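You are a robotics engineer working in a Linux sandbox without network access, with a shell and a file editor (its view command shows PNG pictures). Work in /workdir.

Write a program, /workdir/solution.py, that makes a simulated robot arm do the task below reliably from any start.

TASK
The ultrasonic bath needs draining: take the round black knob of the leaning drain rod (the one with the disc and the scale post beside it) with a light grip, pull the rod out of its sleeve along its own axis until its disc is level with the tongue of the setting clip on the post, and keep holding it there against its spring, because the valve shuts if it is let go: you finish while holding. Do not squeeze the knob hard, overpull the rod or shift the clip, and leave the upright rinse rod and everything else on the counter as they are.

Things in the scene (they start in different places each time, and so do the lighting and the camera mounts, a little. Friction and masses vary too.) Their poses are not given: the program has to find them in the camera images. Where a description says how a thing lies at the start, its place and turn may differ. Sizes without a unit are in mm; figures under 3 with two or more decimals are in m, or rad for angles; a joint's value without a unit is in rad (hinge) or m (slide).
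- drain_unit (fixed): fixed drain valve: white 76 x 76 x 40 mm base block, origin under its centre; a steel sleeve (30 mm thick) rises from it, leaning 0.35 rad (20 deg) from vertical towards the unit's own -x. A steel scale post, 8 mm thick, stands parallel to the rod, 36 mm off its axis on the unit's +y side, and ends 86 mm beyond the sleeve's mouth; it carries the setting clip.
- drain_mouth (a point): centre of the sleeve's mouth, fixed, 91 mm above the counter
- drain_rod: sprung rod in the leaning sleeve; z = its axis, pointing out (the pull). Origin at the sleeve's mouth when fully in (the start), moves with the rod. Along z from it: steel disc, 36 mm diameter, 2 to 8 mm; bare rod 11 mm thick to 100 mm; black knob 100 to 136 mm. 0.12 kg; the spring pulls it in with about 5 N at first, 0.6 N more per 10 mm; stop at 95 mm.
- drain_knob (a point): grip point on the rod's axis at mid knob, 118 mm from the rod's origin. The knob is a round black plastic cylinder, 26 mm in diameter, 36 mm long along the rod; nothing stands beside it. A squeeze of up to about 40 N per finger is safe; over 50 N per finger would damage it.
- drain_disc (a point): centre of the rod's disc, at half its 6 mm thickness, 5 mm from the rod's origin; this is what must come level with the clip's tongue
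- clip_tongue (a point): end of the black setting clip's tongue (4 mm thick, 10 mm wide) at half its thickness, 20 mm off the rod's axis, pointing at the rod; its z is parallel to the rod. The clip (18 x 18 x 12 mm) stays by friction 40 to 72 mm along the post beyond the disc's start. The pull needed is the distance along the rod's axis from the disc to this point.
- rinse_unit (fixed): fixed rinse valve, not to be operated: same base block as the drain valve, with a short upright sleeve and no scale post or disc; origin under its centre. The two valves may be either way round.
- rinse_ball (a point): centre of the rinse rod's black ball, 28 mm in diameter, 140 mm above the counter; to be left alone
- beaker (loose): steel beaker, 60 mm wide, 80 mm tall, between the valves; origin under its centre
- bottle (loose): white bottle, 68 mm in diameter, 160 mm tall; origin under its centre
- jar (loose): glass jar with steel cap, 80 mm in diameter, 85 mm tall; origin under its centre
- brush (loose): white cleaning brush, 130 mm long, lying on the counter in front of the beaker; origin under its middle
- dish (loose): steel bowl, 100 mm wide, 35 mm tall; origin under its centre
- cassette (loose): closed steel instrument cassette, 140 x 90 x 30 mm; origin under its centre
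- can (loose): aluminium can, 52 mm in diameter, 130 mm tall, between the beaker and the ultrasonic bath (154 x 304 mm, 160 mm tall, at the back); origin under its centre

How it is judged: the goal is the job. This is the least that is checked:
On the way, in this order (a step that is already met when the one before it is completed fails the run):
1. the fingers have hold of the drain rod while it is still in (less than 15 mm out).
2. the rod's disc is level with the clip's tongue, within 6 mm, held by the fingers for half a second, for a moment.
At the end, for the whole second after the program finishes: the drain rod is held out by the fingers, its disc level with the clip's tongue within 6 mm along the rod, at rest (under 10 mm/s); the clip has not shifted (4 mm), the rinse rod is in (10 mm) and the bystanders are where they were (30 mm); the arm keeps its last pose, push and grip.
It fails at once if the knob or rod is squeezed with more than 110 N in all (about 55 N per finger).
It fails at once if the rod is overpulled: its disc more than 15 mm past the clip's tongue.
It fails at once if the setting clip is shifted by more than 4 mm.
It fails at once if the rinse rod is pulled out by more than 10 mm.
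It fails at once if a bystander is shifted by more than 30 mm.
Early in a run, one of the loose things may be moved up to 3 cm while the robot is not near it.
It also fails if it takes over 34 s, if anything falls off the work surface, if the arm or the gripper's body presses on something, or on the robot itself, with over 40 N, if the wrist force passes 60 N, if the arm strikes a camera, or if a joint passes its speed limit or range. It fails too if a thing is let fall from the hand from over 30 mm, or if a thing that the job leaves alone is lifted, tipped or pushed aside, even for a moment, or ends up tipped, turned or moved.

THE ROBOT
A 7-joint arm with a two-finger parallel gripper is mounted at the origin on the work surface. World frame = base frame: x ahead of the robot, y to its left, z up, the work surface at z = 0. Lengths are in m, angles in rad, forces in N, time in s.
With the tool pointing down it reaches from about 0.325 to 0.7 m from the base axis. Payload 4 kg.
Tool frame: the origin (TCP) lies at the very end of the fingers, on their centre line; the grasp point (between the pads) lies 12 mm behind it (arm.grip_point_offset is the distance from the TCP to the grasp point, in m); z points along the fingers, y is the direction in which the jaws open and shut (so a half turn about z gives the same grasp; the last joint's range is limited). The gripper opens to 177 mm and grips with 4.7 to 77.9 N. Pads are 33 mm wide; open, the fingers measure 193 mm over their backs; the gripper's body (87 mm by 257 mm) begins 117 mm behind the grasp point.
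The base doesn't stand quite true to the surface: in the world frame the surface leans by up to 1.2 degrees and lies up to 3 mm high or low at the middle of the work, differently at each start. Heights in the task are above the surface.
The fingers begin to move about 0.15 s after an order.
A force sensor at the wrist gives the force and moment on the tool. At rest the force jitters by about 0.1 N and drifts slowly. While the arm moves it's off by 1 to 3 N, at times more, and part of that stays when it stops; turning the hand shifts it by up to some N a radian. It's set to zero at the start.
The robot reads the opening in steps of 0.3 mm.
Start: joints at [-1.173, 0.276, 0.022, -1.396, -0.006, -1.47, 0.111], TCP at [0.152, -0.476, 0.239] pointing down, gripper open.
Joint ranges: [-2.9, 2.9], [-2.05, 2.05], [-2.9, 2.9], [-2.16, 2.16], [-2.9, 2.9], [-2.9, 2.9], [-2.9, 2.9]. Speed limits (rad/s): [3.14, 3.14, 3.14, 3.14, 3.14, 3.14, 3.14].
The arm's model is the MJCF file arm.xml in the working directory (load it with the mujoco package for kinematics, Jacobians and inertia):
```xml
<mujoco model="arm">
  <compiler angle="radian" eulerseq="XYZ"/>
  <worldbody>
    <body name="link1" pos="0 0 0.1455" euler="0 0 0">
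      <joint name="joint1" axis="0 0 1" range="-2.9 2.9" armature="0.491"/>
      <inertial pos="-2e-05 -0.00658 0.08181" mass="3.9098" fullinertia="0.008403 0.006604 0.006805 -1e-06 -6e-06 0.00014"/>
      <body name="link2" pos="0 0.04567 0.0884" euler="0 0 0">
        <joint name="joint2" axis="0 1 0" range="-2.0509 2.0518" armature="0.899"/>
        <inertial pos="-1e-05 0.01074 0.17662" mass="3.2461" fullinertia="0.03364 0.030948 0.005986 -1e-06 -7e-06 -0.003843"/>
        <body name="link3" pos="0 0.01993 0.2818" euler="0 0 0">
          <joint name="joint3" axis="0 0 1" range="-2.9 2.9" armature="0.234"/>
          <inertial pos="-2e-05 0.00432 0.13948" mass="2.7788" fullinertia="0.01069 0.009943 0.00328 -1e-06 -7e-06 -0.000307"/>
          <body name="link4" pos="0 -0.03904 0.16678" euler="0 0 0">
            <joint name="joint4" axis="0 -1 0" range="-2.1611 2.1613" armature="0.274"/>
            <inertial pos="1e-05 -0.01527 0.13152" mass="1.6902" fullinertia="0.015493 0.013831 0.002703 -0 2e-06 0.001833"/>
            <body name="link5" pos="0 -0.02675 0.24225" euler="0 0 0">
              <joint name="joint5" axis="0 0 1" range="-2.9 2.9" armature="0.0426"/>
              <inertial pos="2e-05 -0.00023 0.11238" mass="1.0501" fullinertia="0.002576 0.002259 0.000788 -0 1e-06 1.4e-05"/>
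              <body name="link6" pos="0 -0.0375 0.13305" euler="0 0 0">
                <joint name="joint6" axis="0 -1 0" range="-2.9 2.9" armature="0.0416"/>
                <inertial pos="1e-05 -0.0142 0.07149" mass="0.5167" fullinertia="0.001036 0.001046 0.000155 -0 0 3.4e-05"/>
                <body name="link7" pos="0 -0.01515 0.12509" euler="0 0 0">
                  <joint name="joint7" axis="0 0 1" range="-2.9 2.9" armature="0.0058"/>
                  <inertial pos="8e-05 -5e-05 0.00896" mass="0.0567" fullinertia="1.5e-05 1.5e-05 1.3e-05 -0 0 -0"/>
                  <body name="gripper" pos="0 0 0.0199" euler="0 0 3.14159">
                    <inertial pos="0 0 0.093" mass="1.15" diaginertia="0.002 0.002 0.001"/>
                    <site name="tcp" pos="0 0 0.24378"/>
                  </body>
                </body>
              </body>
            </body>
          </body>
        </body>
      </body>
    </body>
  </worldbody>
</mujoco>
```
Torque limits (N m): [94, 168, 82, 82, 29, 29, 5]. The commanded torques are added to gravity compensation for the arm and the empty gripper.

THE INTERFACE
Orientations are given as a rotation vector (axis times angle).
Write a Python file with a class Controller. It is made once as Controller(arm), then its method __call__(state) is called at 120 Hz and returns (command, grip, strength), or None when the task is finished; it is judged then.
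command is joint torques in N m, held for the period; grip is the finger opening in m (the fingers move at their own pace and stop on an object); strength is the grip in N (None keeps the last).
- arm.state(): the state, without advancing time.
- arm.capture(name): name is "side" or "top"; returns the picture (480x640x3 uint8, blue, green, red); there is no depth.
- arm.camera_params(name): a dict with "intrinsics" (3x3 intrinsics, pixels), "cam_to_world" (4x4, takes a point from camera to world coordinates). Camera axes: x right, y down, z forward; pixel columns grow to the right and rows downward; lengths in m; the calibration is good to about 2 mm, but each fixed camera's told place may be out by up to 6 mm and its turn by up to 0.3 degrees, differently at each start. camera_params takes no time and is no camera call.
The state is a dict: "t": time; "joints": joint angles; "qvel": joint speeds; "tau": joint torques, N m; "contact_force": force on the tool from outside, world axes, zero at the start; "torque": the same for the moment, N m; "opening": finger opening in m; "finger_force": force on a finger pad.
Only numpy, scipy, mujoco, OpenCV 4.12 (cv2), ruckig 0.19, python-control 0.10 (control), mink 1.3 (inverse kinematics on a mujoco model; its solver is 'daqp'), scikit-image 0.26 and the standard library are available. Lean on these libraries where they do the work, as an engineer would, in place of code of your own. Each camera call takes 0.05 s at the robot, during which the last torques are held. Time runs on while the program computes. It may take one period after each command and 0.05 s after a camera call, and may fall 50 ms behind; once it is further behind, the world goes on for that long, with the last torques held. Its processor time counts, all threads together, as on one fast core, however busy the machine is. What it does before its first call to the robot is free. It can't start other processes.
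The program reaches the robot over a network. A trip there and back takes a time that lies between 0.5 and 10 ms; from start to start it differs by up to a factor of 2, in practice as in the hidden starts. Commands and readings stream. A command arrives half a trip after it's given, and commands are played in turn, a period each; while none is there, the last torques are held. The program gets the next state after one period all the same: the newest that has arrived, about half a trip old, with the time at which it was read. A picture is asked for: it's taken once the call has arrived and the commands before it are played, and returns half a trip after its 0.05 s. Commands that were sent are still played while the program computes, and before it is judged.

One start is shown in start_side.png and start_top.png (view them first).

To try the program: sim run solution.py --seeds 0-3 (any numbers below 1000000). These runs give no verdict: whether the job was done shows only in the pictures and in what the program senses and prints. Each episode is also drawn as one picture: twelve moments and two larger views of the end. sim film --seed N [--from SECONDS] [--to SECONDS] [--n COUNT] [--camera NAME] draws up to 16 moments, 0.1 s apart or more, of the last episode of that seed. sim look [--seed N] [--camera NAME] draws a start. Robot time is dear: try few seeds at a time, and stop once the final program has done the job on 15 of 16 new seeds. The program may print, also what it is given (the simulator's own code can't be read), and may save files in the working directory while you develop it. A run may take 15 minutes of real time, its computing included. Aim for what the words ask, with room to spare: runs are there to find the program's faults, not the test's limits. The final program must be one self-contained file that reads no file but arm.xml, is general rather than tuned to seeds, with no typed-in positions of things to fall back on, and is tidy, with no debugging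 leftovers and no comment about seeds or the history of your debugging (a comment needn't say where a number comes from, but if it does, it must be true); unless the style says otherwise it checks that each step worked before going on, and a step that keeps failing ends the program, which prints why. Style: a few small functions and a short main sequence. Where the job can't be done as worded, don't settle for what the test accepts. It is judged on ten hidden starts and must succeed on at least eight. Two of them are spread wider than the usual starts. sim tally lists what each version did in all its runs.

```bash
cd /workdir; ls -la; sim --help; cat arm.xml | head -5; nproc
```

View /workdir/start_side.png

View /workdir/start_top.png

```text
total 772
drwxr-xr-x  3 agent agent   4096 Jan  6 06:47 .
drwxr-xr-x 23 root  root    4096 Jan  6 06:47 ..
-rw-r--r--  1 agent agent   2416 Jan  1  1970 arm.xml
drwxr-xr-x  2 agent agent   4096 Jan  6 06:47 pics
-rw-r--r--  1 agent agent 401650 Jan  1  1970 start_side.png
-rw-r--r--  1 agent agent 368593 Jan  1  1970 start_top.png
usage: sim [-h] {run,look,film,tally} ...

positional arguments:
  {run,look,film,tally}

options:
  -h, --help            show this help message and exit
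<mujoco model="arm">
  <compiler angle="radian" eulerseq="XYZ"/>
  <worldbody>
    <body name="link1" pos="0 0 0.1455" euler="0 0 0">
      <joint name="joint1" axis="0 0 1" range="-2.9 2.9" armature="0.491"/>
4
```

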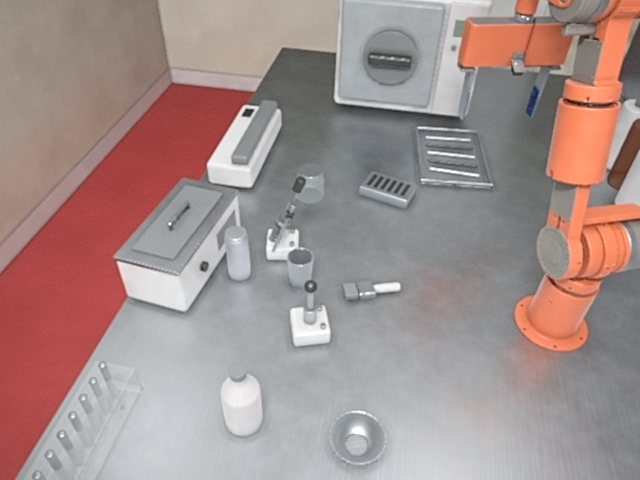

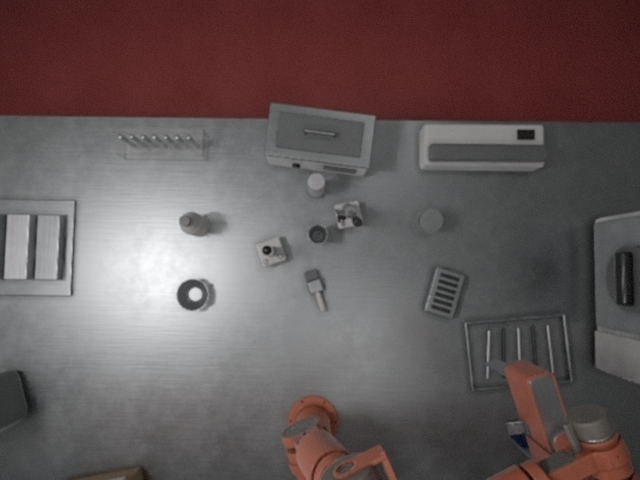

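```bash
cd /workdir; for c in run look film tally; do sim $c --help; done; ls pics; python -c "
import cv2
a=cv2.imread('start_side.png')[160:360,230:380];b=cv2.imread('start_top.png')[160:300,240:390]
import numpy as np
a=cv2.resize(a,None,fx=5,fy=5,interpolation=cv2.INTER_CUBIC);b=cv2.resize(b,None,fx=7,fy=7,interpolation=cv2.INTER_CUBIC)
b=np.pad(b,((0,20),(0,0),(0,0)))
cv2.imwrite('z.png',np.hstack([a,b]))"; python -c "import matplotlib; print(matplotlib.__version__)"
```

View /workdir/z.png

```text
usage: sim run [-h] [--seeds SEEDS] [--film] program

positional arguments:
  program

options:
  -h, --help     show this help message and exit
  --seeds SEEDS
  --film
usage: sim look [-h] [--seed SEED] [--camera CAMERA]

options:
  -h, --help       show this help message and exit
  --seed SEED
  --camera CAMERA
usage: sim film [-h] [--seed SEED] [--from START] [--to STOP] [--n N]
                [--camera CAMERA]

options:
  -h, --help       show this help message and exit
  --seed SEED
  --from START
  --to STOP
  --n N
  --camera CAMERA
usage: sim tally [-h] [program]

positional arguments:
  program

options:
  -h, --help  show this help message and exit
3.11.2
```

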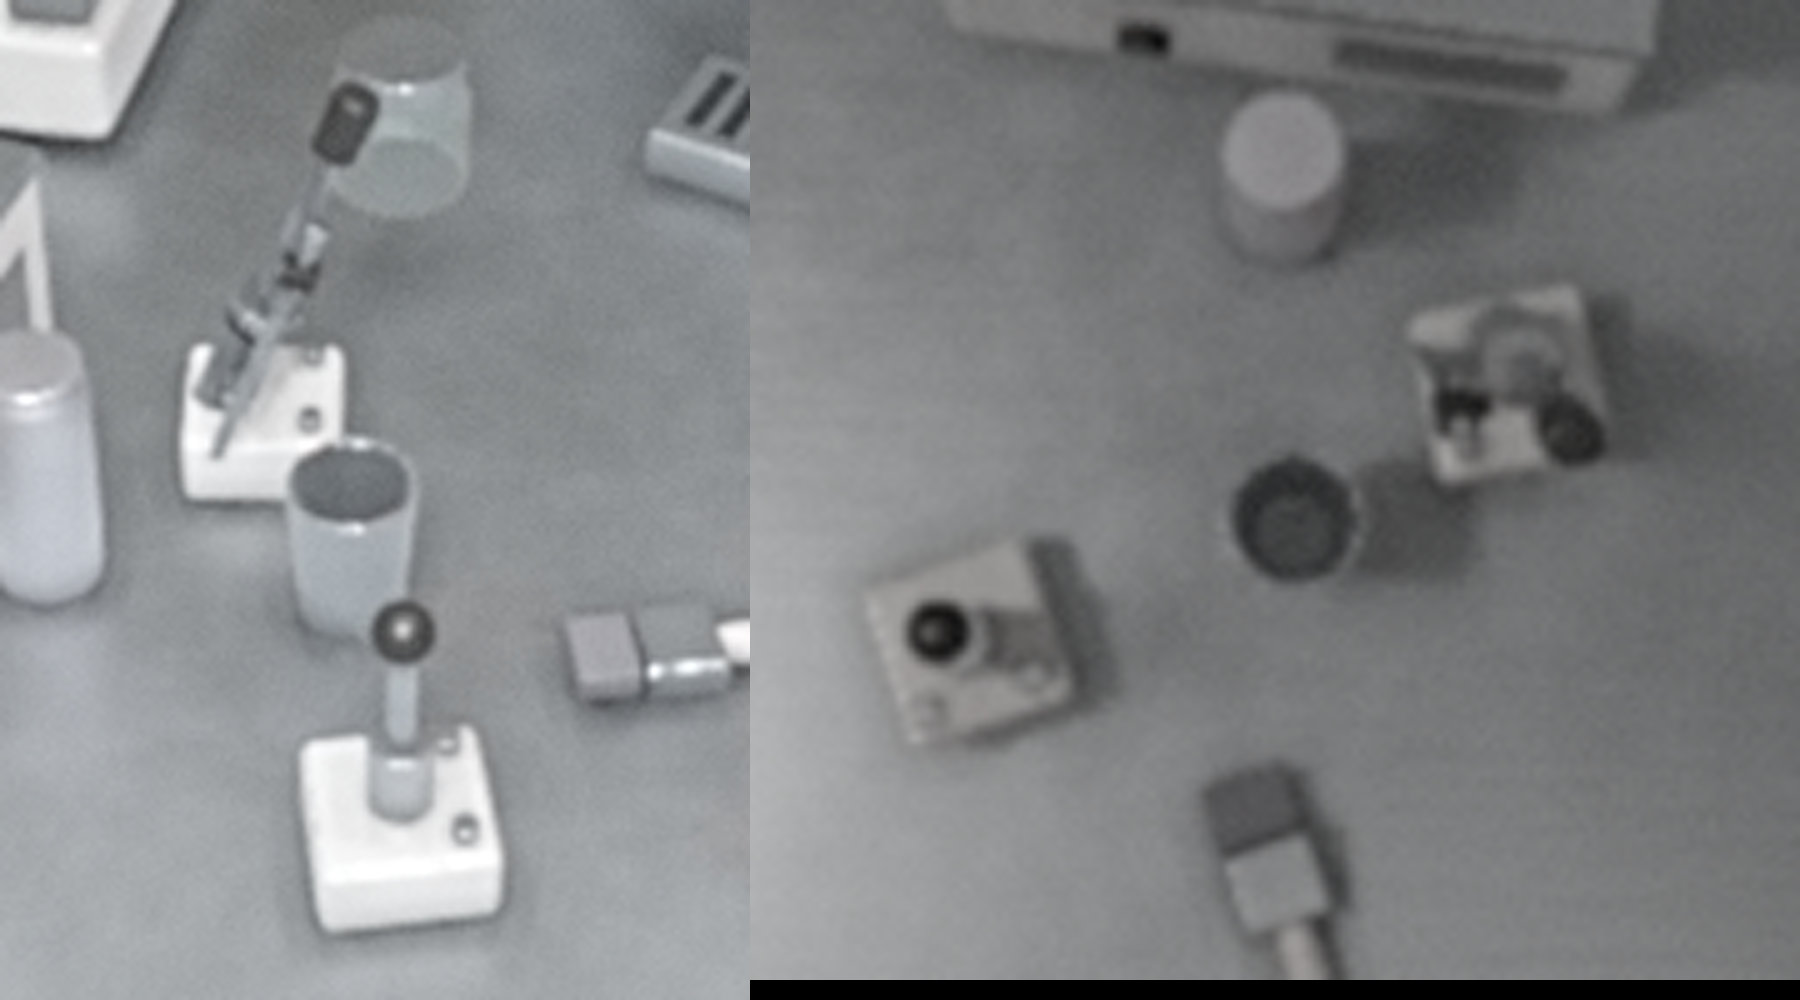

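```bash
cd /workdir; mkdir -p data; cat > grab.py <<'E'
import numpy as np, os, time
class Controller:
    def __init__(s, arm):
        d={}
        for n in ("side","top"):
            d[n]=np.array([arm.capture(n) for _ in range(3)])
            p=arm.camera_params(n); d[n+"_K"]=p["intrinsics"]; d[n+"_T"]=p["cam_to_world"]
        k=len(os.listdir("/workdir/data"))
        np.savez(f"/workdir/data/{time.time_ns()}.npz",**d)
        print(k, arm.state(), arm.grip_point_offset, p, [a for a in dir(arm) if a[0]!='_'])
    def __call__(s, st): return None
E
time sim run grab.py --seeds 0-3; ls data pics; sim look --seed 4
```

```text
seed 0: ran (1.61 s)
  peaks (forces smoothed over 0.04 s; joint_speed as a share of its limit): {'wrist_N': 1.95, 'joint_speed': 0.01}
  printed:
    1 {'t': 0.3083, 'joints': array([-1.17117647,  0.27970953,  0.02611489, -1.40003833, -0.00402793,
           -1.46956966,  0.11126332]), 'qvel': array([ 0.0023878 ,  0.00049181, -0.00153532,  0.00132339, -0.00176554,
            0.00434866,  0.00028156]), 'tau': array([-1.02032924e-01, -2.20241733e+01, -9.59242907e-01,  1.20692417e+01,
           -9.17959566e-01, -2.58862470e-02,  1.21665970e-02]), 'contact_force': array([-0.63412174, -0.2813775 , -0.88758211]), 'torque': array([-0.00884753,  0.06975248, -0.00141433]), 'finger_force': 0.0, 'opening': 0.177331} 0.0115 {'intrinsics': array([[414.23297335,   0.        , 312.730918  ],
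           [  0.        , 414.23297335, 245.22686126],
           [  0.        ,   0.        ,   1.        ]]), 'cam_to_world': array([[-0.00735305, -0.99670002,  0.0808394 ,  0.45098315],
           [-0.99993263,  0.00805478,  0.00835792, -0.00698973],
           [-0.00898149, -0.0807725 , -0.9966921 ,  1.27628796],
           [ 0.        ,  0.        ,  0.        ,  1.        ]])} ['IKError', 'camera_params', 'capture', 'grip_point_offset', 'state']
seed 1: ran (1.61 s)
  peaks (forces smoothed over 0.04 s; joint_speed as a share of its limit): {'wrist_N': 1.88, 'joint_speed': 0.01}
  printed:
    2 {'t': 0.3083, 'joints': array([-1.17490631,  0.27963101,  0.02598643, -1.40005821, -0.00420806,
           -1.46781052,  0.11332501]), 'qvel': array([ 1.15213350e-03,  1.22378637e-03, -9.25001386e-04, -8.27136276e-05,
           -3.62209812e-03,  1.02705007e-03, -1.40889943e-03]), 'tau': array([ 3.73160400e-01, -2.20755451e+01, -6.04514938e-01,  1.20988014e+01,
           -7.95087867e-01, -3.83898002e-02,  1.00120616e-02]), 'contact_force': array([ 0.18986149,  0.48054258, -0.82546019]), 'torque': array([ 0.02496996, -0.00985656, -0.0050394 ]), 'finger_force': 0.0, 'opening': 0.177331} 0.0115 {'intrinsics': array([[414.23297335,   0.        , 312.730918  ],
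           [  0.        , 414.23297335, 245.22686126],
           [  0.        ,   0.        ,   1.        ]]), 'cam_to_world': array([[-2.04692217e-02, -9.97092457e-01,  7.34005720e-02,
             4.53621991e-01],
           [-9.99790480e-01,  2.04074343e-02, -1.59173395e-03,
             1.88938801e-02],
           [ 8.91885667e-05, -7.34177747e-02, -9.97301270e-01,
             1.29686712e+00],
           [ 0.00000000e+00,  0.00000000e+00,  0.00000000e+00,
             1.00000000e+00]])} ['IKError', 'camera_params', 'capture', 'grip_point_offset', 'state']
seed 2: ran (1.61 s)
  peaks (forces smoothed over 0.04 s; joint_speed as a share of its limit): {'wrist_N': 2.43, 'joint_speed': 0.01}
  printed:
    3 {'t': 0.3083, 'joints': array([-1.17150372,  0.27970117,  0.02607584, -1.40004076, -0.0040509 ,
           -1.469688  ,  0.11104714]), 'qvel': array([ 0.00058425, -0.00098803,  0.00331866,  0.00242354, -0.0010964 ,
           -0.00067106, -0.00089571]), 'tau': array([-2.25484120e-01, -2.19518785e+01, -9.51692630e-01,  1.21336965e+01,
           -8.18593224e-01, -3.47101043e-02, -1.02472519e-02]), 'contact_force': array([-1.82384856, -0.61115396, -1.11925794]), 'torque': array([-0.06098113,  0.18842739, -0.00137455]), 'finger_force': 0.0, 'opening': 0.177331} 0.0115 {'intrinsics': array([[414.23297335,   0.        , 312.730918  ],
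           [  0.        , 414.23297335, 245.22686126],
           [  0.        ,   0.        ,   1.        ]]), 'cam_to_world': array([[ 0.01209378, -0.99594913,  0.08910147,  0.43883393],
           [-0.99985212, -0.01313429, -0.01110076,  0.01588117],
           [ 0.01222608, -0.08895405, -0.99596069,  1.30154823],
           [ 0.        ,  0.        ,  0.        ,  1.        ]])} ['IKError', 'camera_params', 'capture', 'grip_point_offset', 'state']
seed 3: ran (1.61 s)
  peaks (forces smoothed over 0.04 s; joint_speed as a share of its limit): {'wrist_N': 1.95, 'joint_speed': 0.01}
  printed:
    0 {'t': 0.3083, 'joints': array([-1.17109873,  0.27976661,  0.02611443, -1.39997343, -0.00403865,
           -1.46779041,  0.11059475]), 'qvel': array([-0.00140553,  0.00052132, -0.00259288, -0.00225538,  0.0048142 ,
           -0.00301395, -0.00142063]), 'tau': array([-4.50900645e-01, -2.24193151e+01, -1.15045512e+00,  1.20943472e+01,
           -1.01175770e+00,  1.62752601e-02, -3.83601575e-02]), 'contact_force': array([-0.15233759,  0.11505321, -0.95716972]), 'torque': array([-0.00568923,  0.01624114, -0.0050053 ]), 'finger_force': 0.0, 'opening': 0.177331} 0.0115 {'intrinsics': array([[414.23297335,   0.        , 312.730918  ],
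           [  0.        , 414.23297335, 245.22686126],
           [  0.        ,   0.        ,   1.        ]]), 'cam_to_world': array([[ 0.02362317, -0.99683213,  0.07594502,  0.43170938],
           [-0.99962237, -0.0224859 ,  0.01579534,  0.01046975],
           [-0.01403761, -0.07628948, -0.99698689,  1.29685959],
           [ 0.        ,  0.        ,  0.        ,  1.        ]])} ['IKError', 'camera_params', 'capture', 'grip_point_offset', 'state']
4 run
data:
1799218083237650567.npz
1799218083242413898.npz
1799218083251355162.npz
1799218083261813490.npz

pics:
picture: /workdir/pics/look_1.png

real	0m3.845s
user	0m0.024s
sys	0m0.004s
```

```bash
cd /workdir; sed -i 's/print(k.*/print(round(float(p["cam_to_world"][0,3]),6))/' grab.py; sim run grab.py --seeds 4-19 > grab.log; cat > ren.py <<'E'
import re,glob,numpy as np,os
m={0.450983:0,0.453622:1,0.438834:2,0.431709:3}
for s,v in re.findall(r"seed (\d+).*?printed:\s+([\d.]+)",open('grab.log').read(),re.S): m[float(v)]=int(s)
for f in glob.glob('data/1*_.npz')+glob.glob('data/17*.npz'):
    os.rename(f,f"data/s{m[round(float(np.load(f)['top_T'][0,3]),6)]:03d}.npz")
E
python ren.py; ls data; cat > mont.py <<'E'
import numpy as np,cv2,glob
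np.set_printoptions(precision=3,suppress=True)
for n,(a,b,c,d) in (("side",(130,370,200,400)),("top",(150,310,220,420))):
    t=[]
    for f in sorted(glob.glob('data/s*.npz')):
        D=np.load(f); im=D[n].mean(0).astype(np.uint8)[a:b,c:d]
        im=cv2.resize(im,None,fx=2,fy=2,interpolation=cv2.INTER_CUBIC); cv2.putText(im,f[-7:-4],(5,20),0,.7,(0,255,255),2); t.append(im)
    print(D[n+'_K'],D[n+'_T'],D[n].astype(float).std(0).mean())
    cv2.imwrite(f'm_{n}.png',np.vstack([np.hstack(t[i:i+5]) for i in range(0,20,5)]))
E
python mont.py
```

View /workdir/m_side.png

View /workdir/m_top.png

```text
s000.npz
s001.npz
s002.npz
s003.npz
s004.npz
s005.npz
s006.npz
s007.npz
s008.npz
s009.npz
s010.npz
s011.npz
s012.npz
s013.npz
s014.npz
s015.npz
s016.npz
s017.npz
s018.npz
s019.npz
[[529.258   0.    315.793]
 [  0.    529.258 236.852]
 [  0.      0.      1.   ]] [[-0.984 -0.126  0.127  0.38 ]
 [-0.178  0.667 -0.723  0.842]
 [ 0.007 -0.734 -0.679  0.919]
 [ 0.     0.     0.     1.   ]] 2.187634389241488
[[414.233   0.    312.731]
 [  0.    414.233 245.227]
 [  0.      0.      1.   ]] [[ 0.002 -0.996  0.086  0.451]
 [-1.    -0.002  0.006 -0.003]
 [-0.005 -0.086 -0.996  1.294]
 [ 0.     0.     0.     1.   ]] 1.4942264990723637
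```

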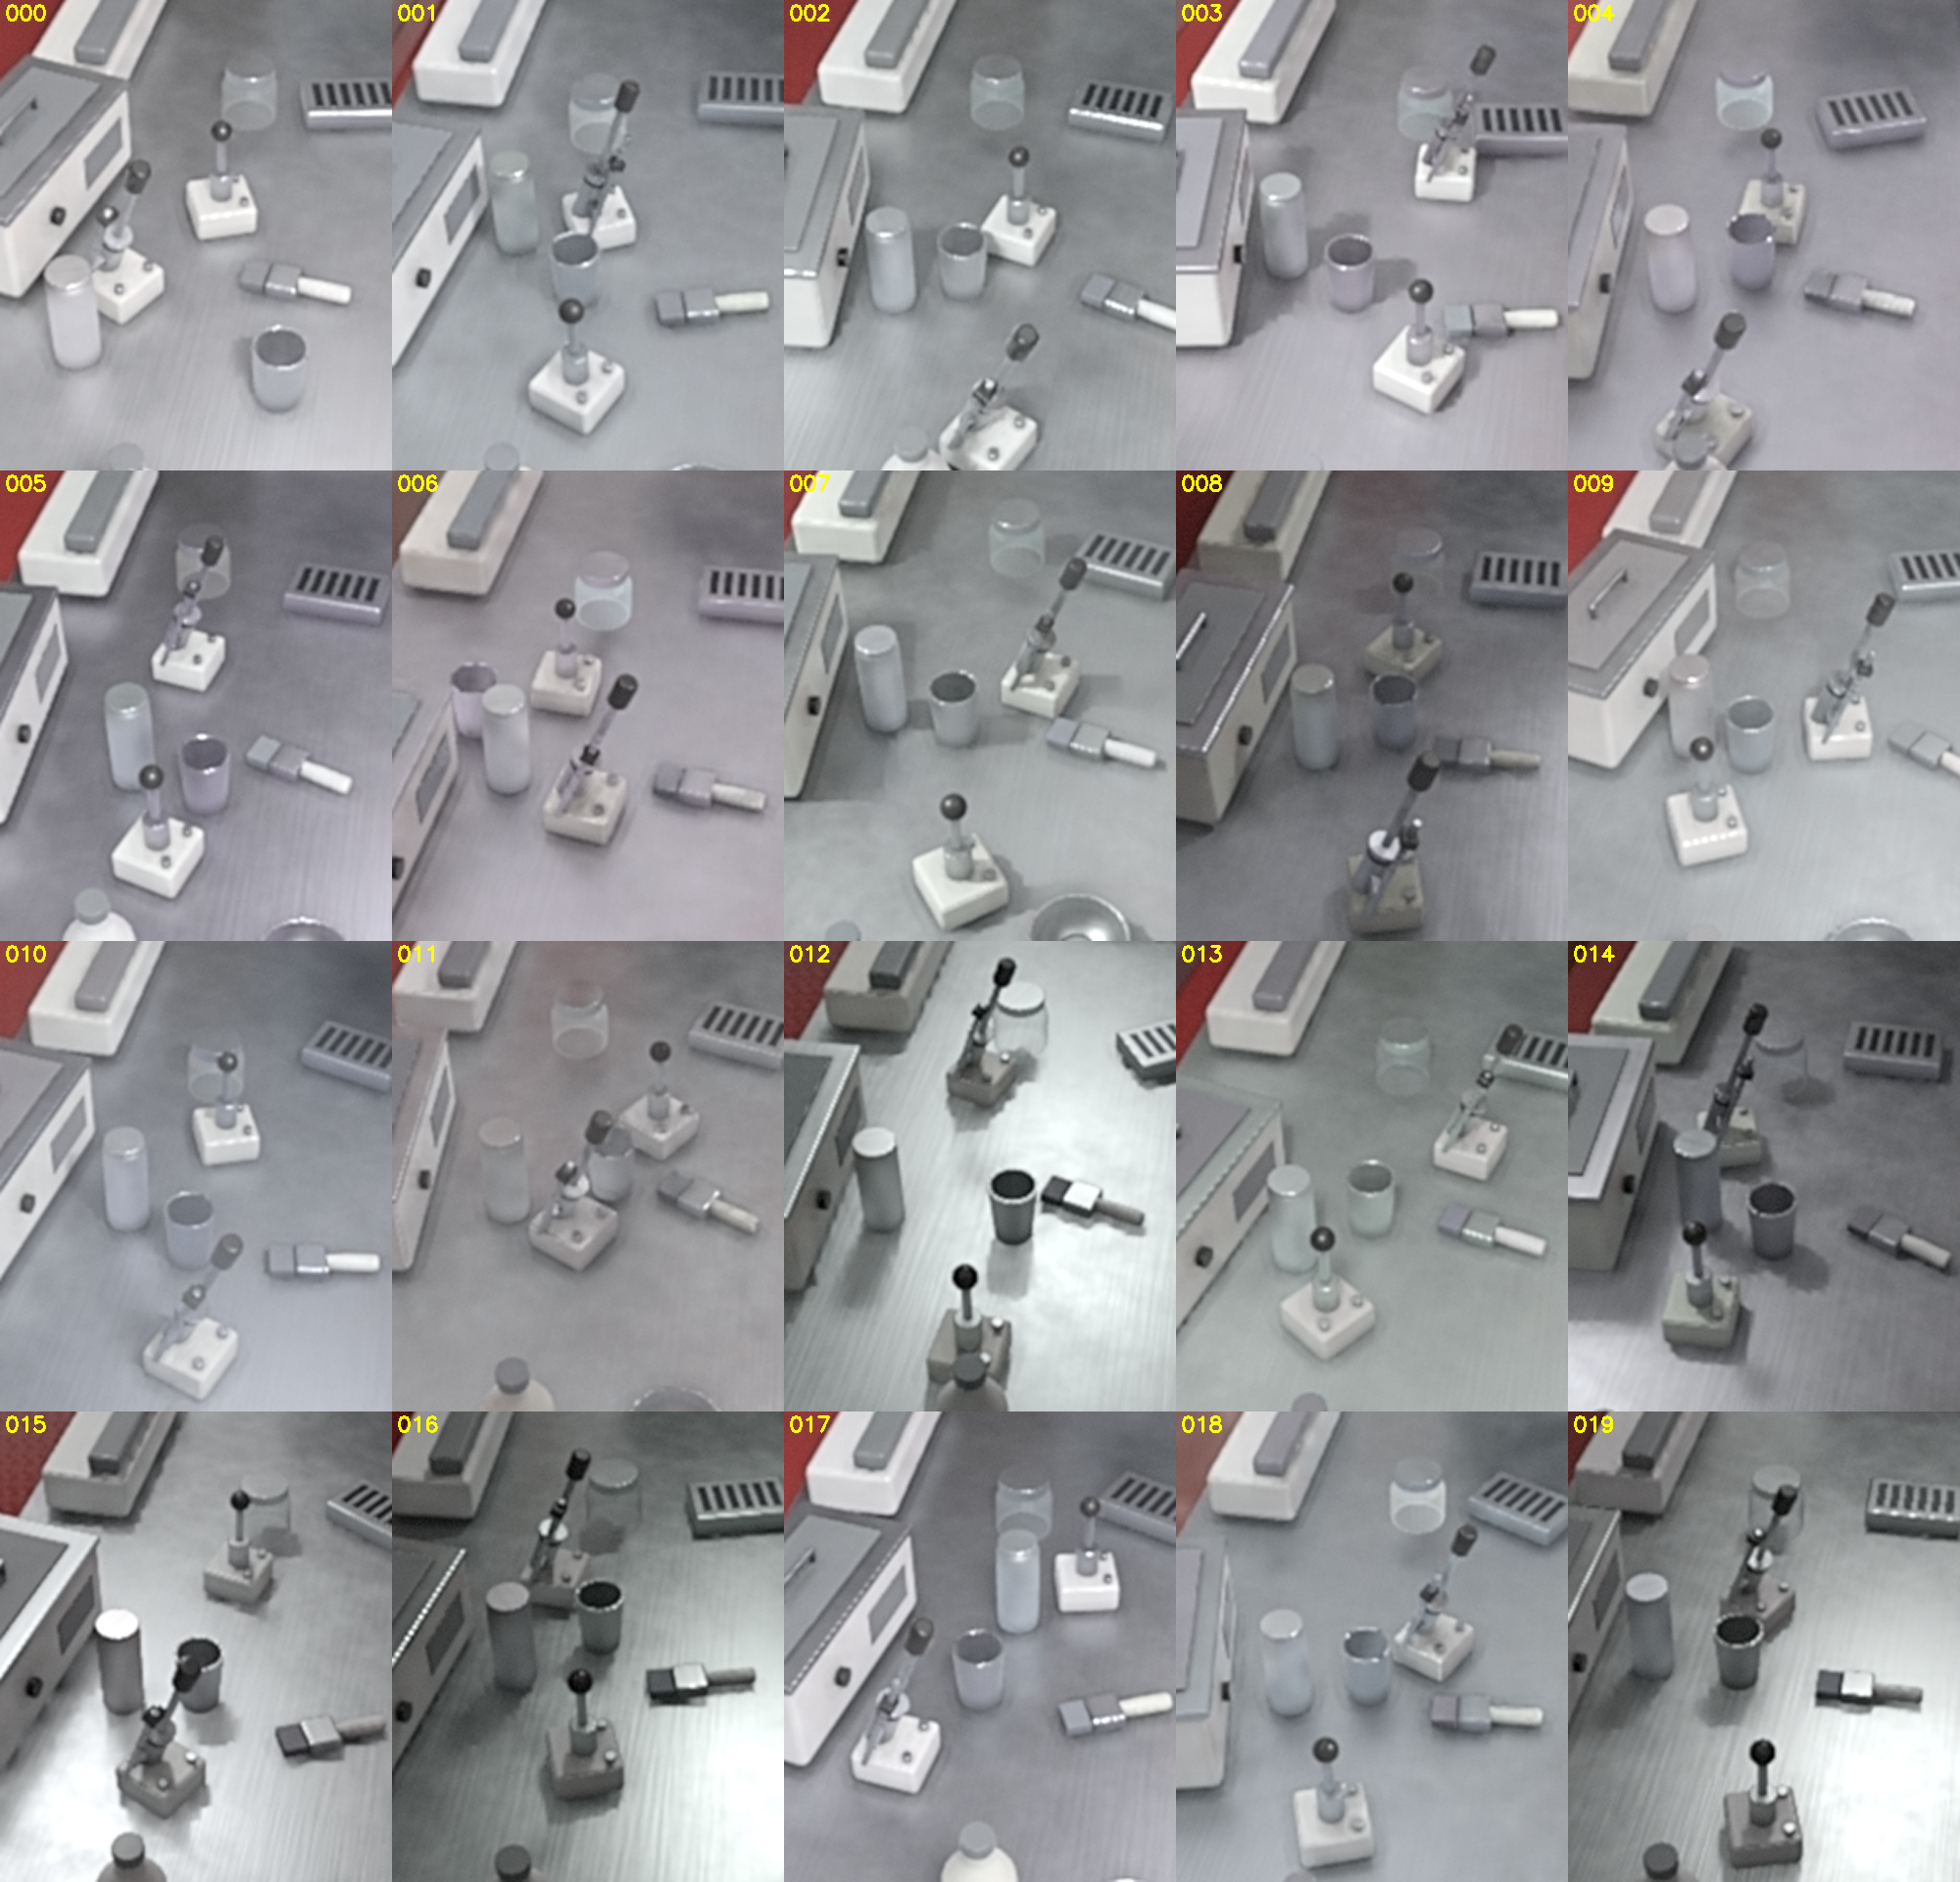

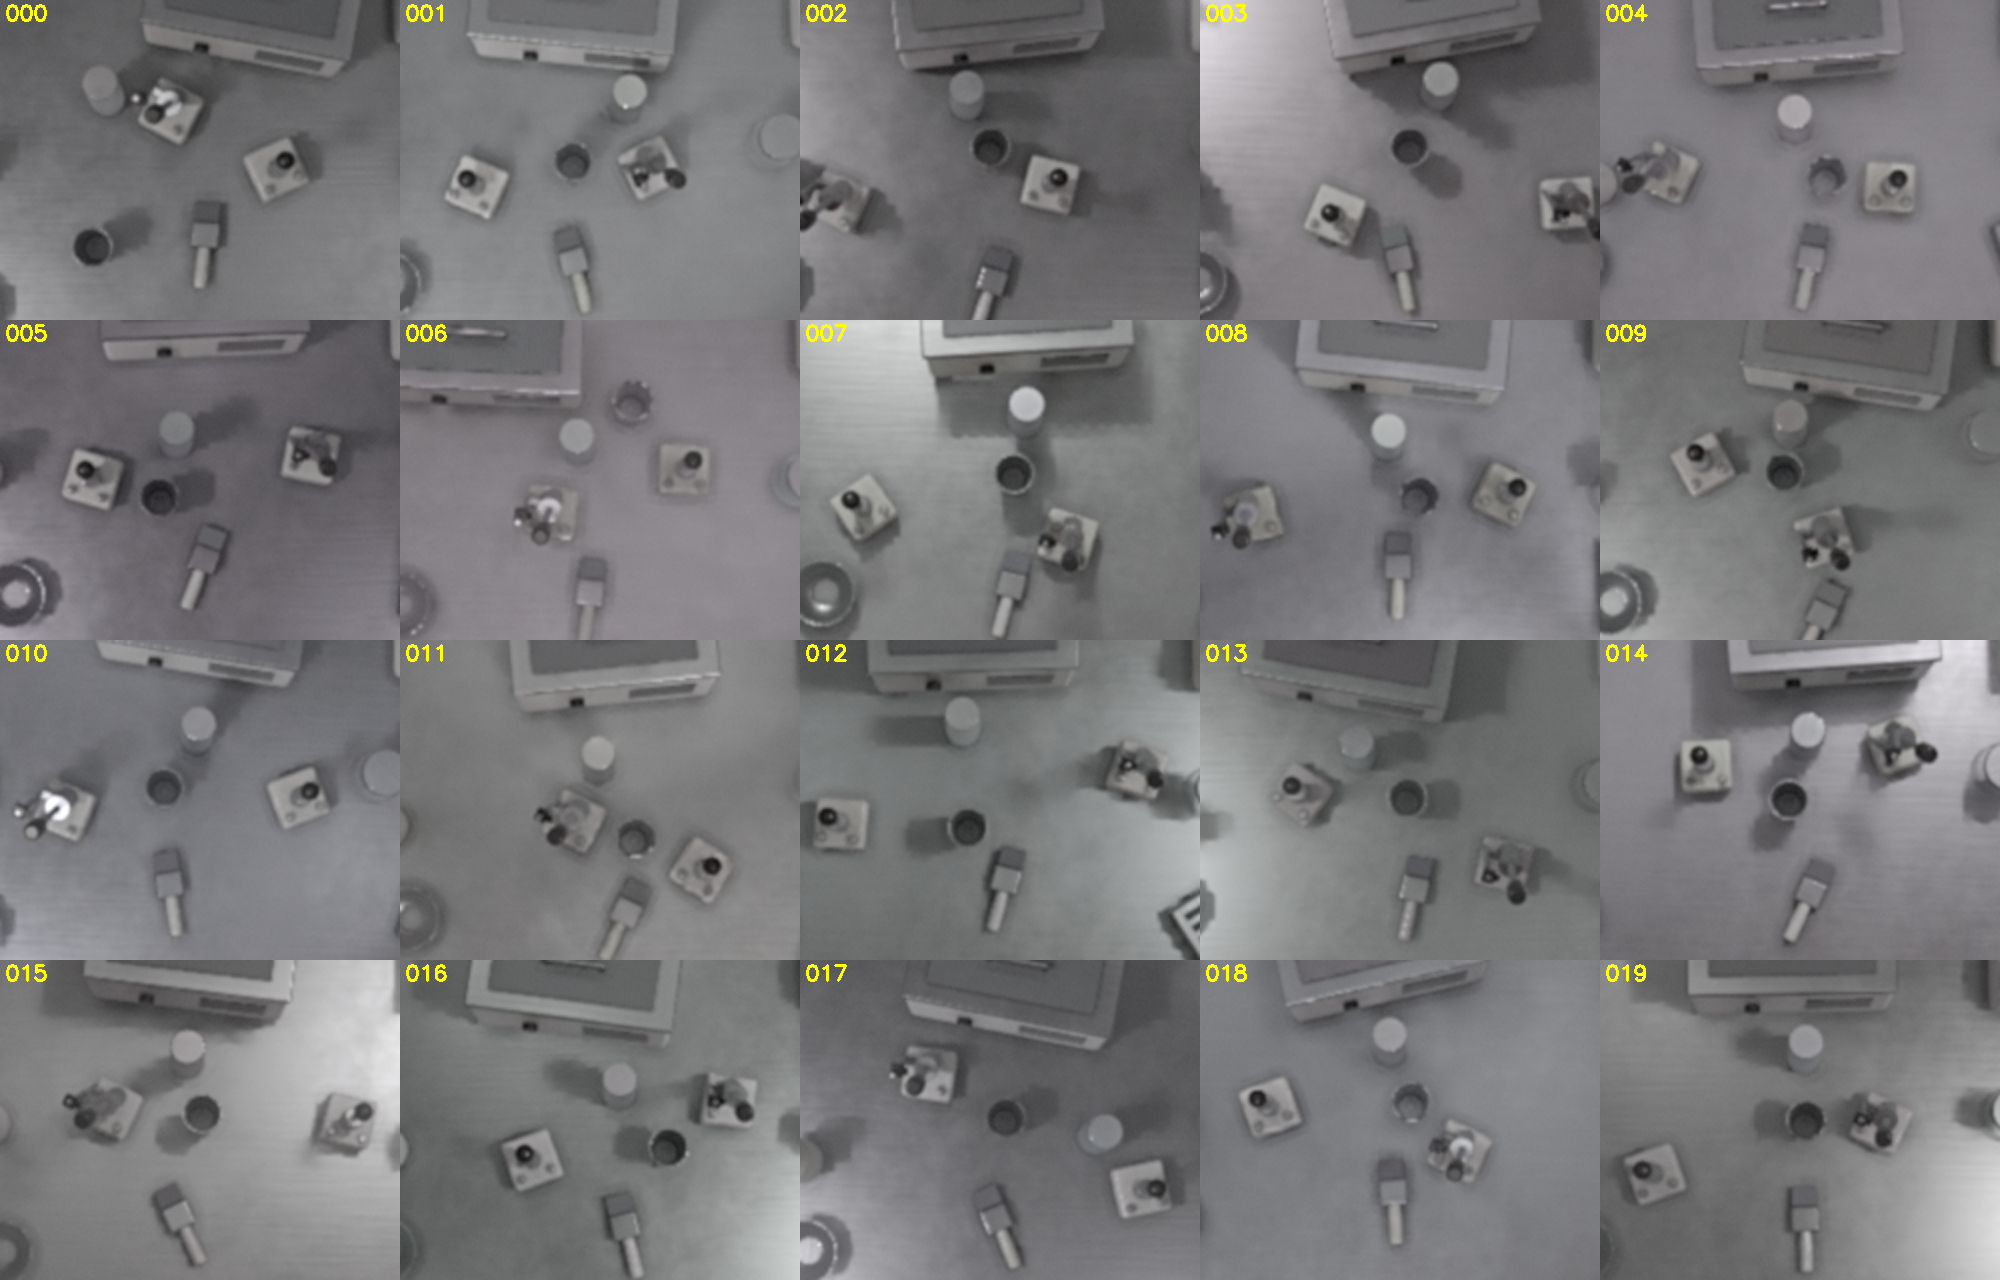

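```bash
cd /workdir; cat > mont2.py <<'E'
import numpy as np,cv2
kn={0:(140,178),1:(236,98),2:(240,345),3:(310,60),4:(164,334),6:(236,226),8:(250,305),9:(318,140),10:(232,315),12:(225,32),15:(190,268),16:(190,55)}
t=[]
for s,(u,v) in kn.items():
    u=int(200+u/1.96);v=int(130+v/1.96)
    im=np.load(f'data/s{s:03d}.npz')['side'].mean(0)[v-15:v+90,u-50:u+15]
    im=(im-im.min())/(im.max()-im.min())*255
    im=cv2.resize(im,None,fx=7,fy=7,interpolation=cv2.INTER_CUBIC).clip(0,255).astype(np.uint8);cv2.putText(im,str(s),(5,20),0,.7,(0,255,255),2);t.append(im)
cv2.imwrite('z.png',np.vstack([np.hstack(t[i:i+4]) for i in (0,4,8)]))
E
python mont2.py
```

View /workdir/z.png

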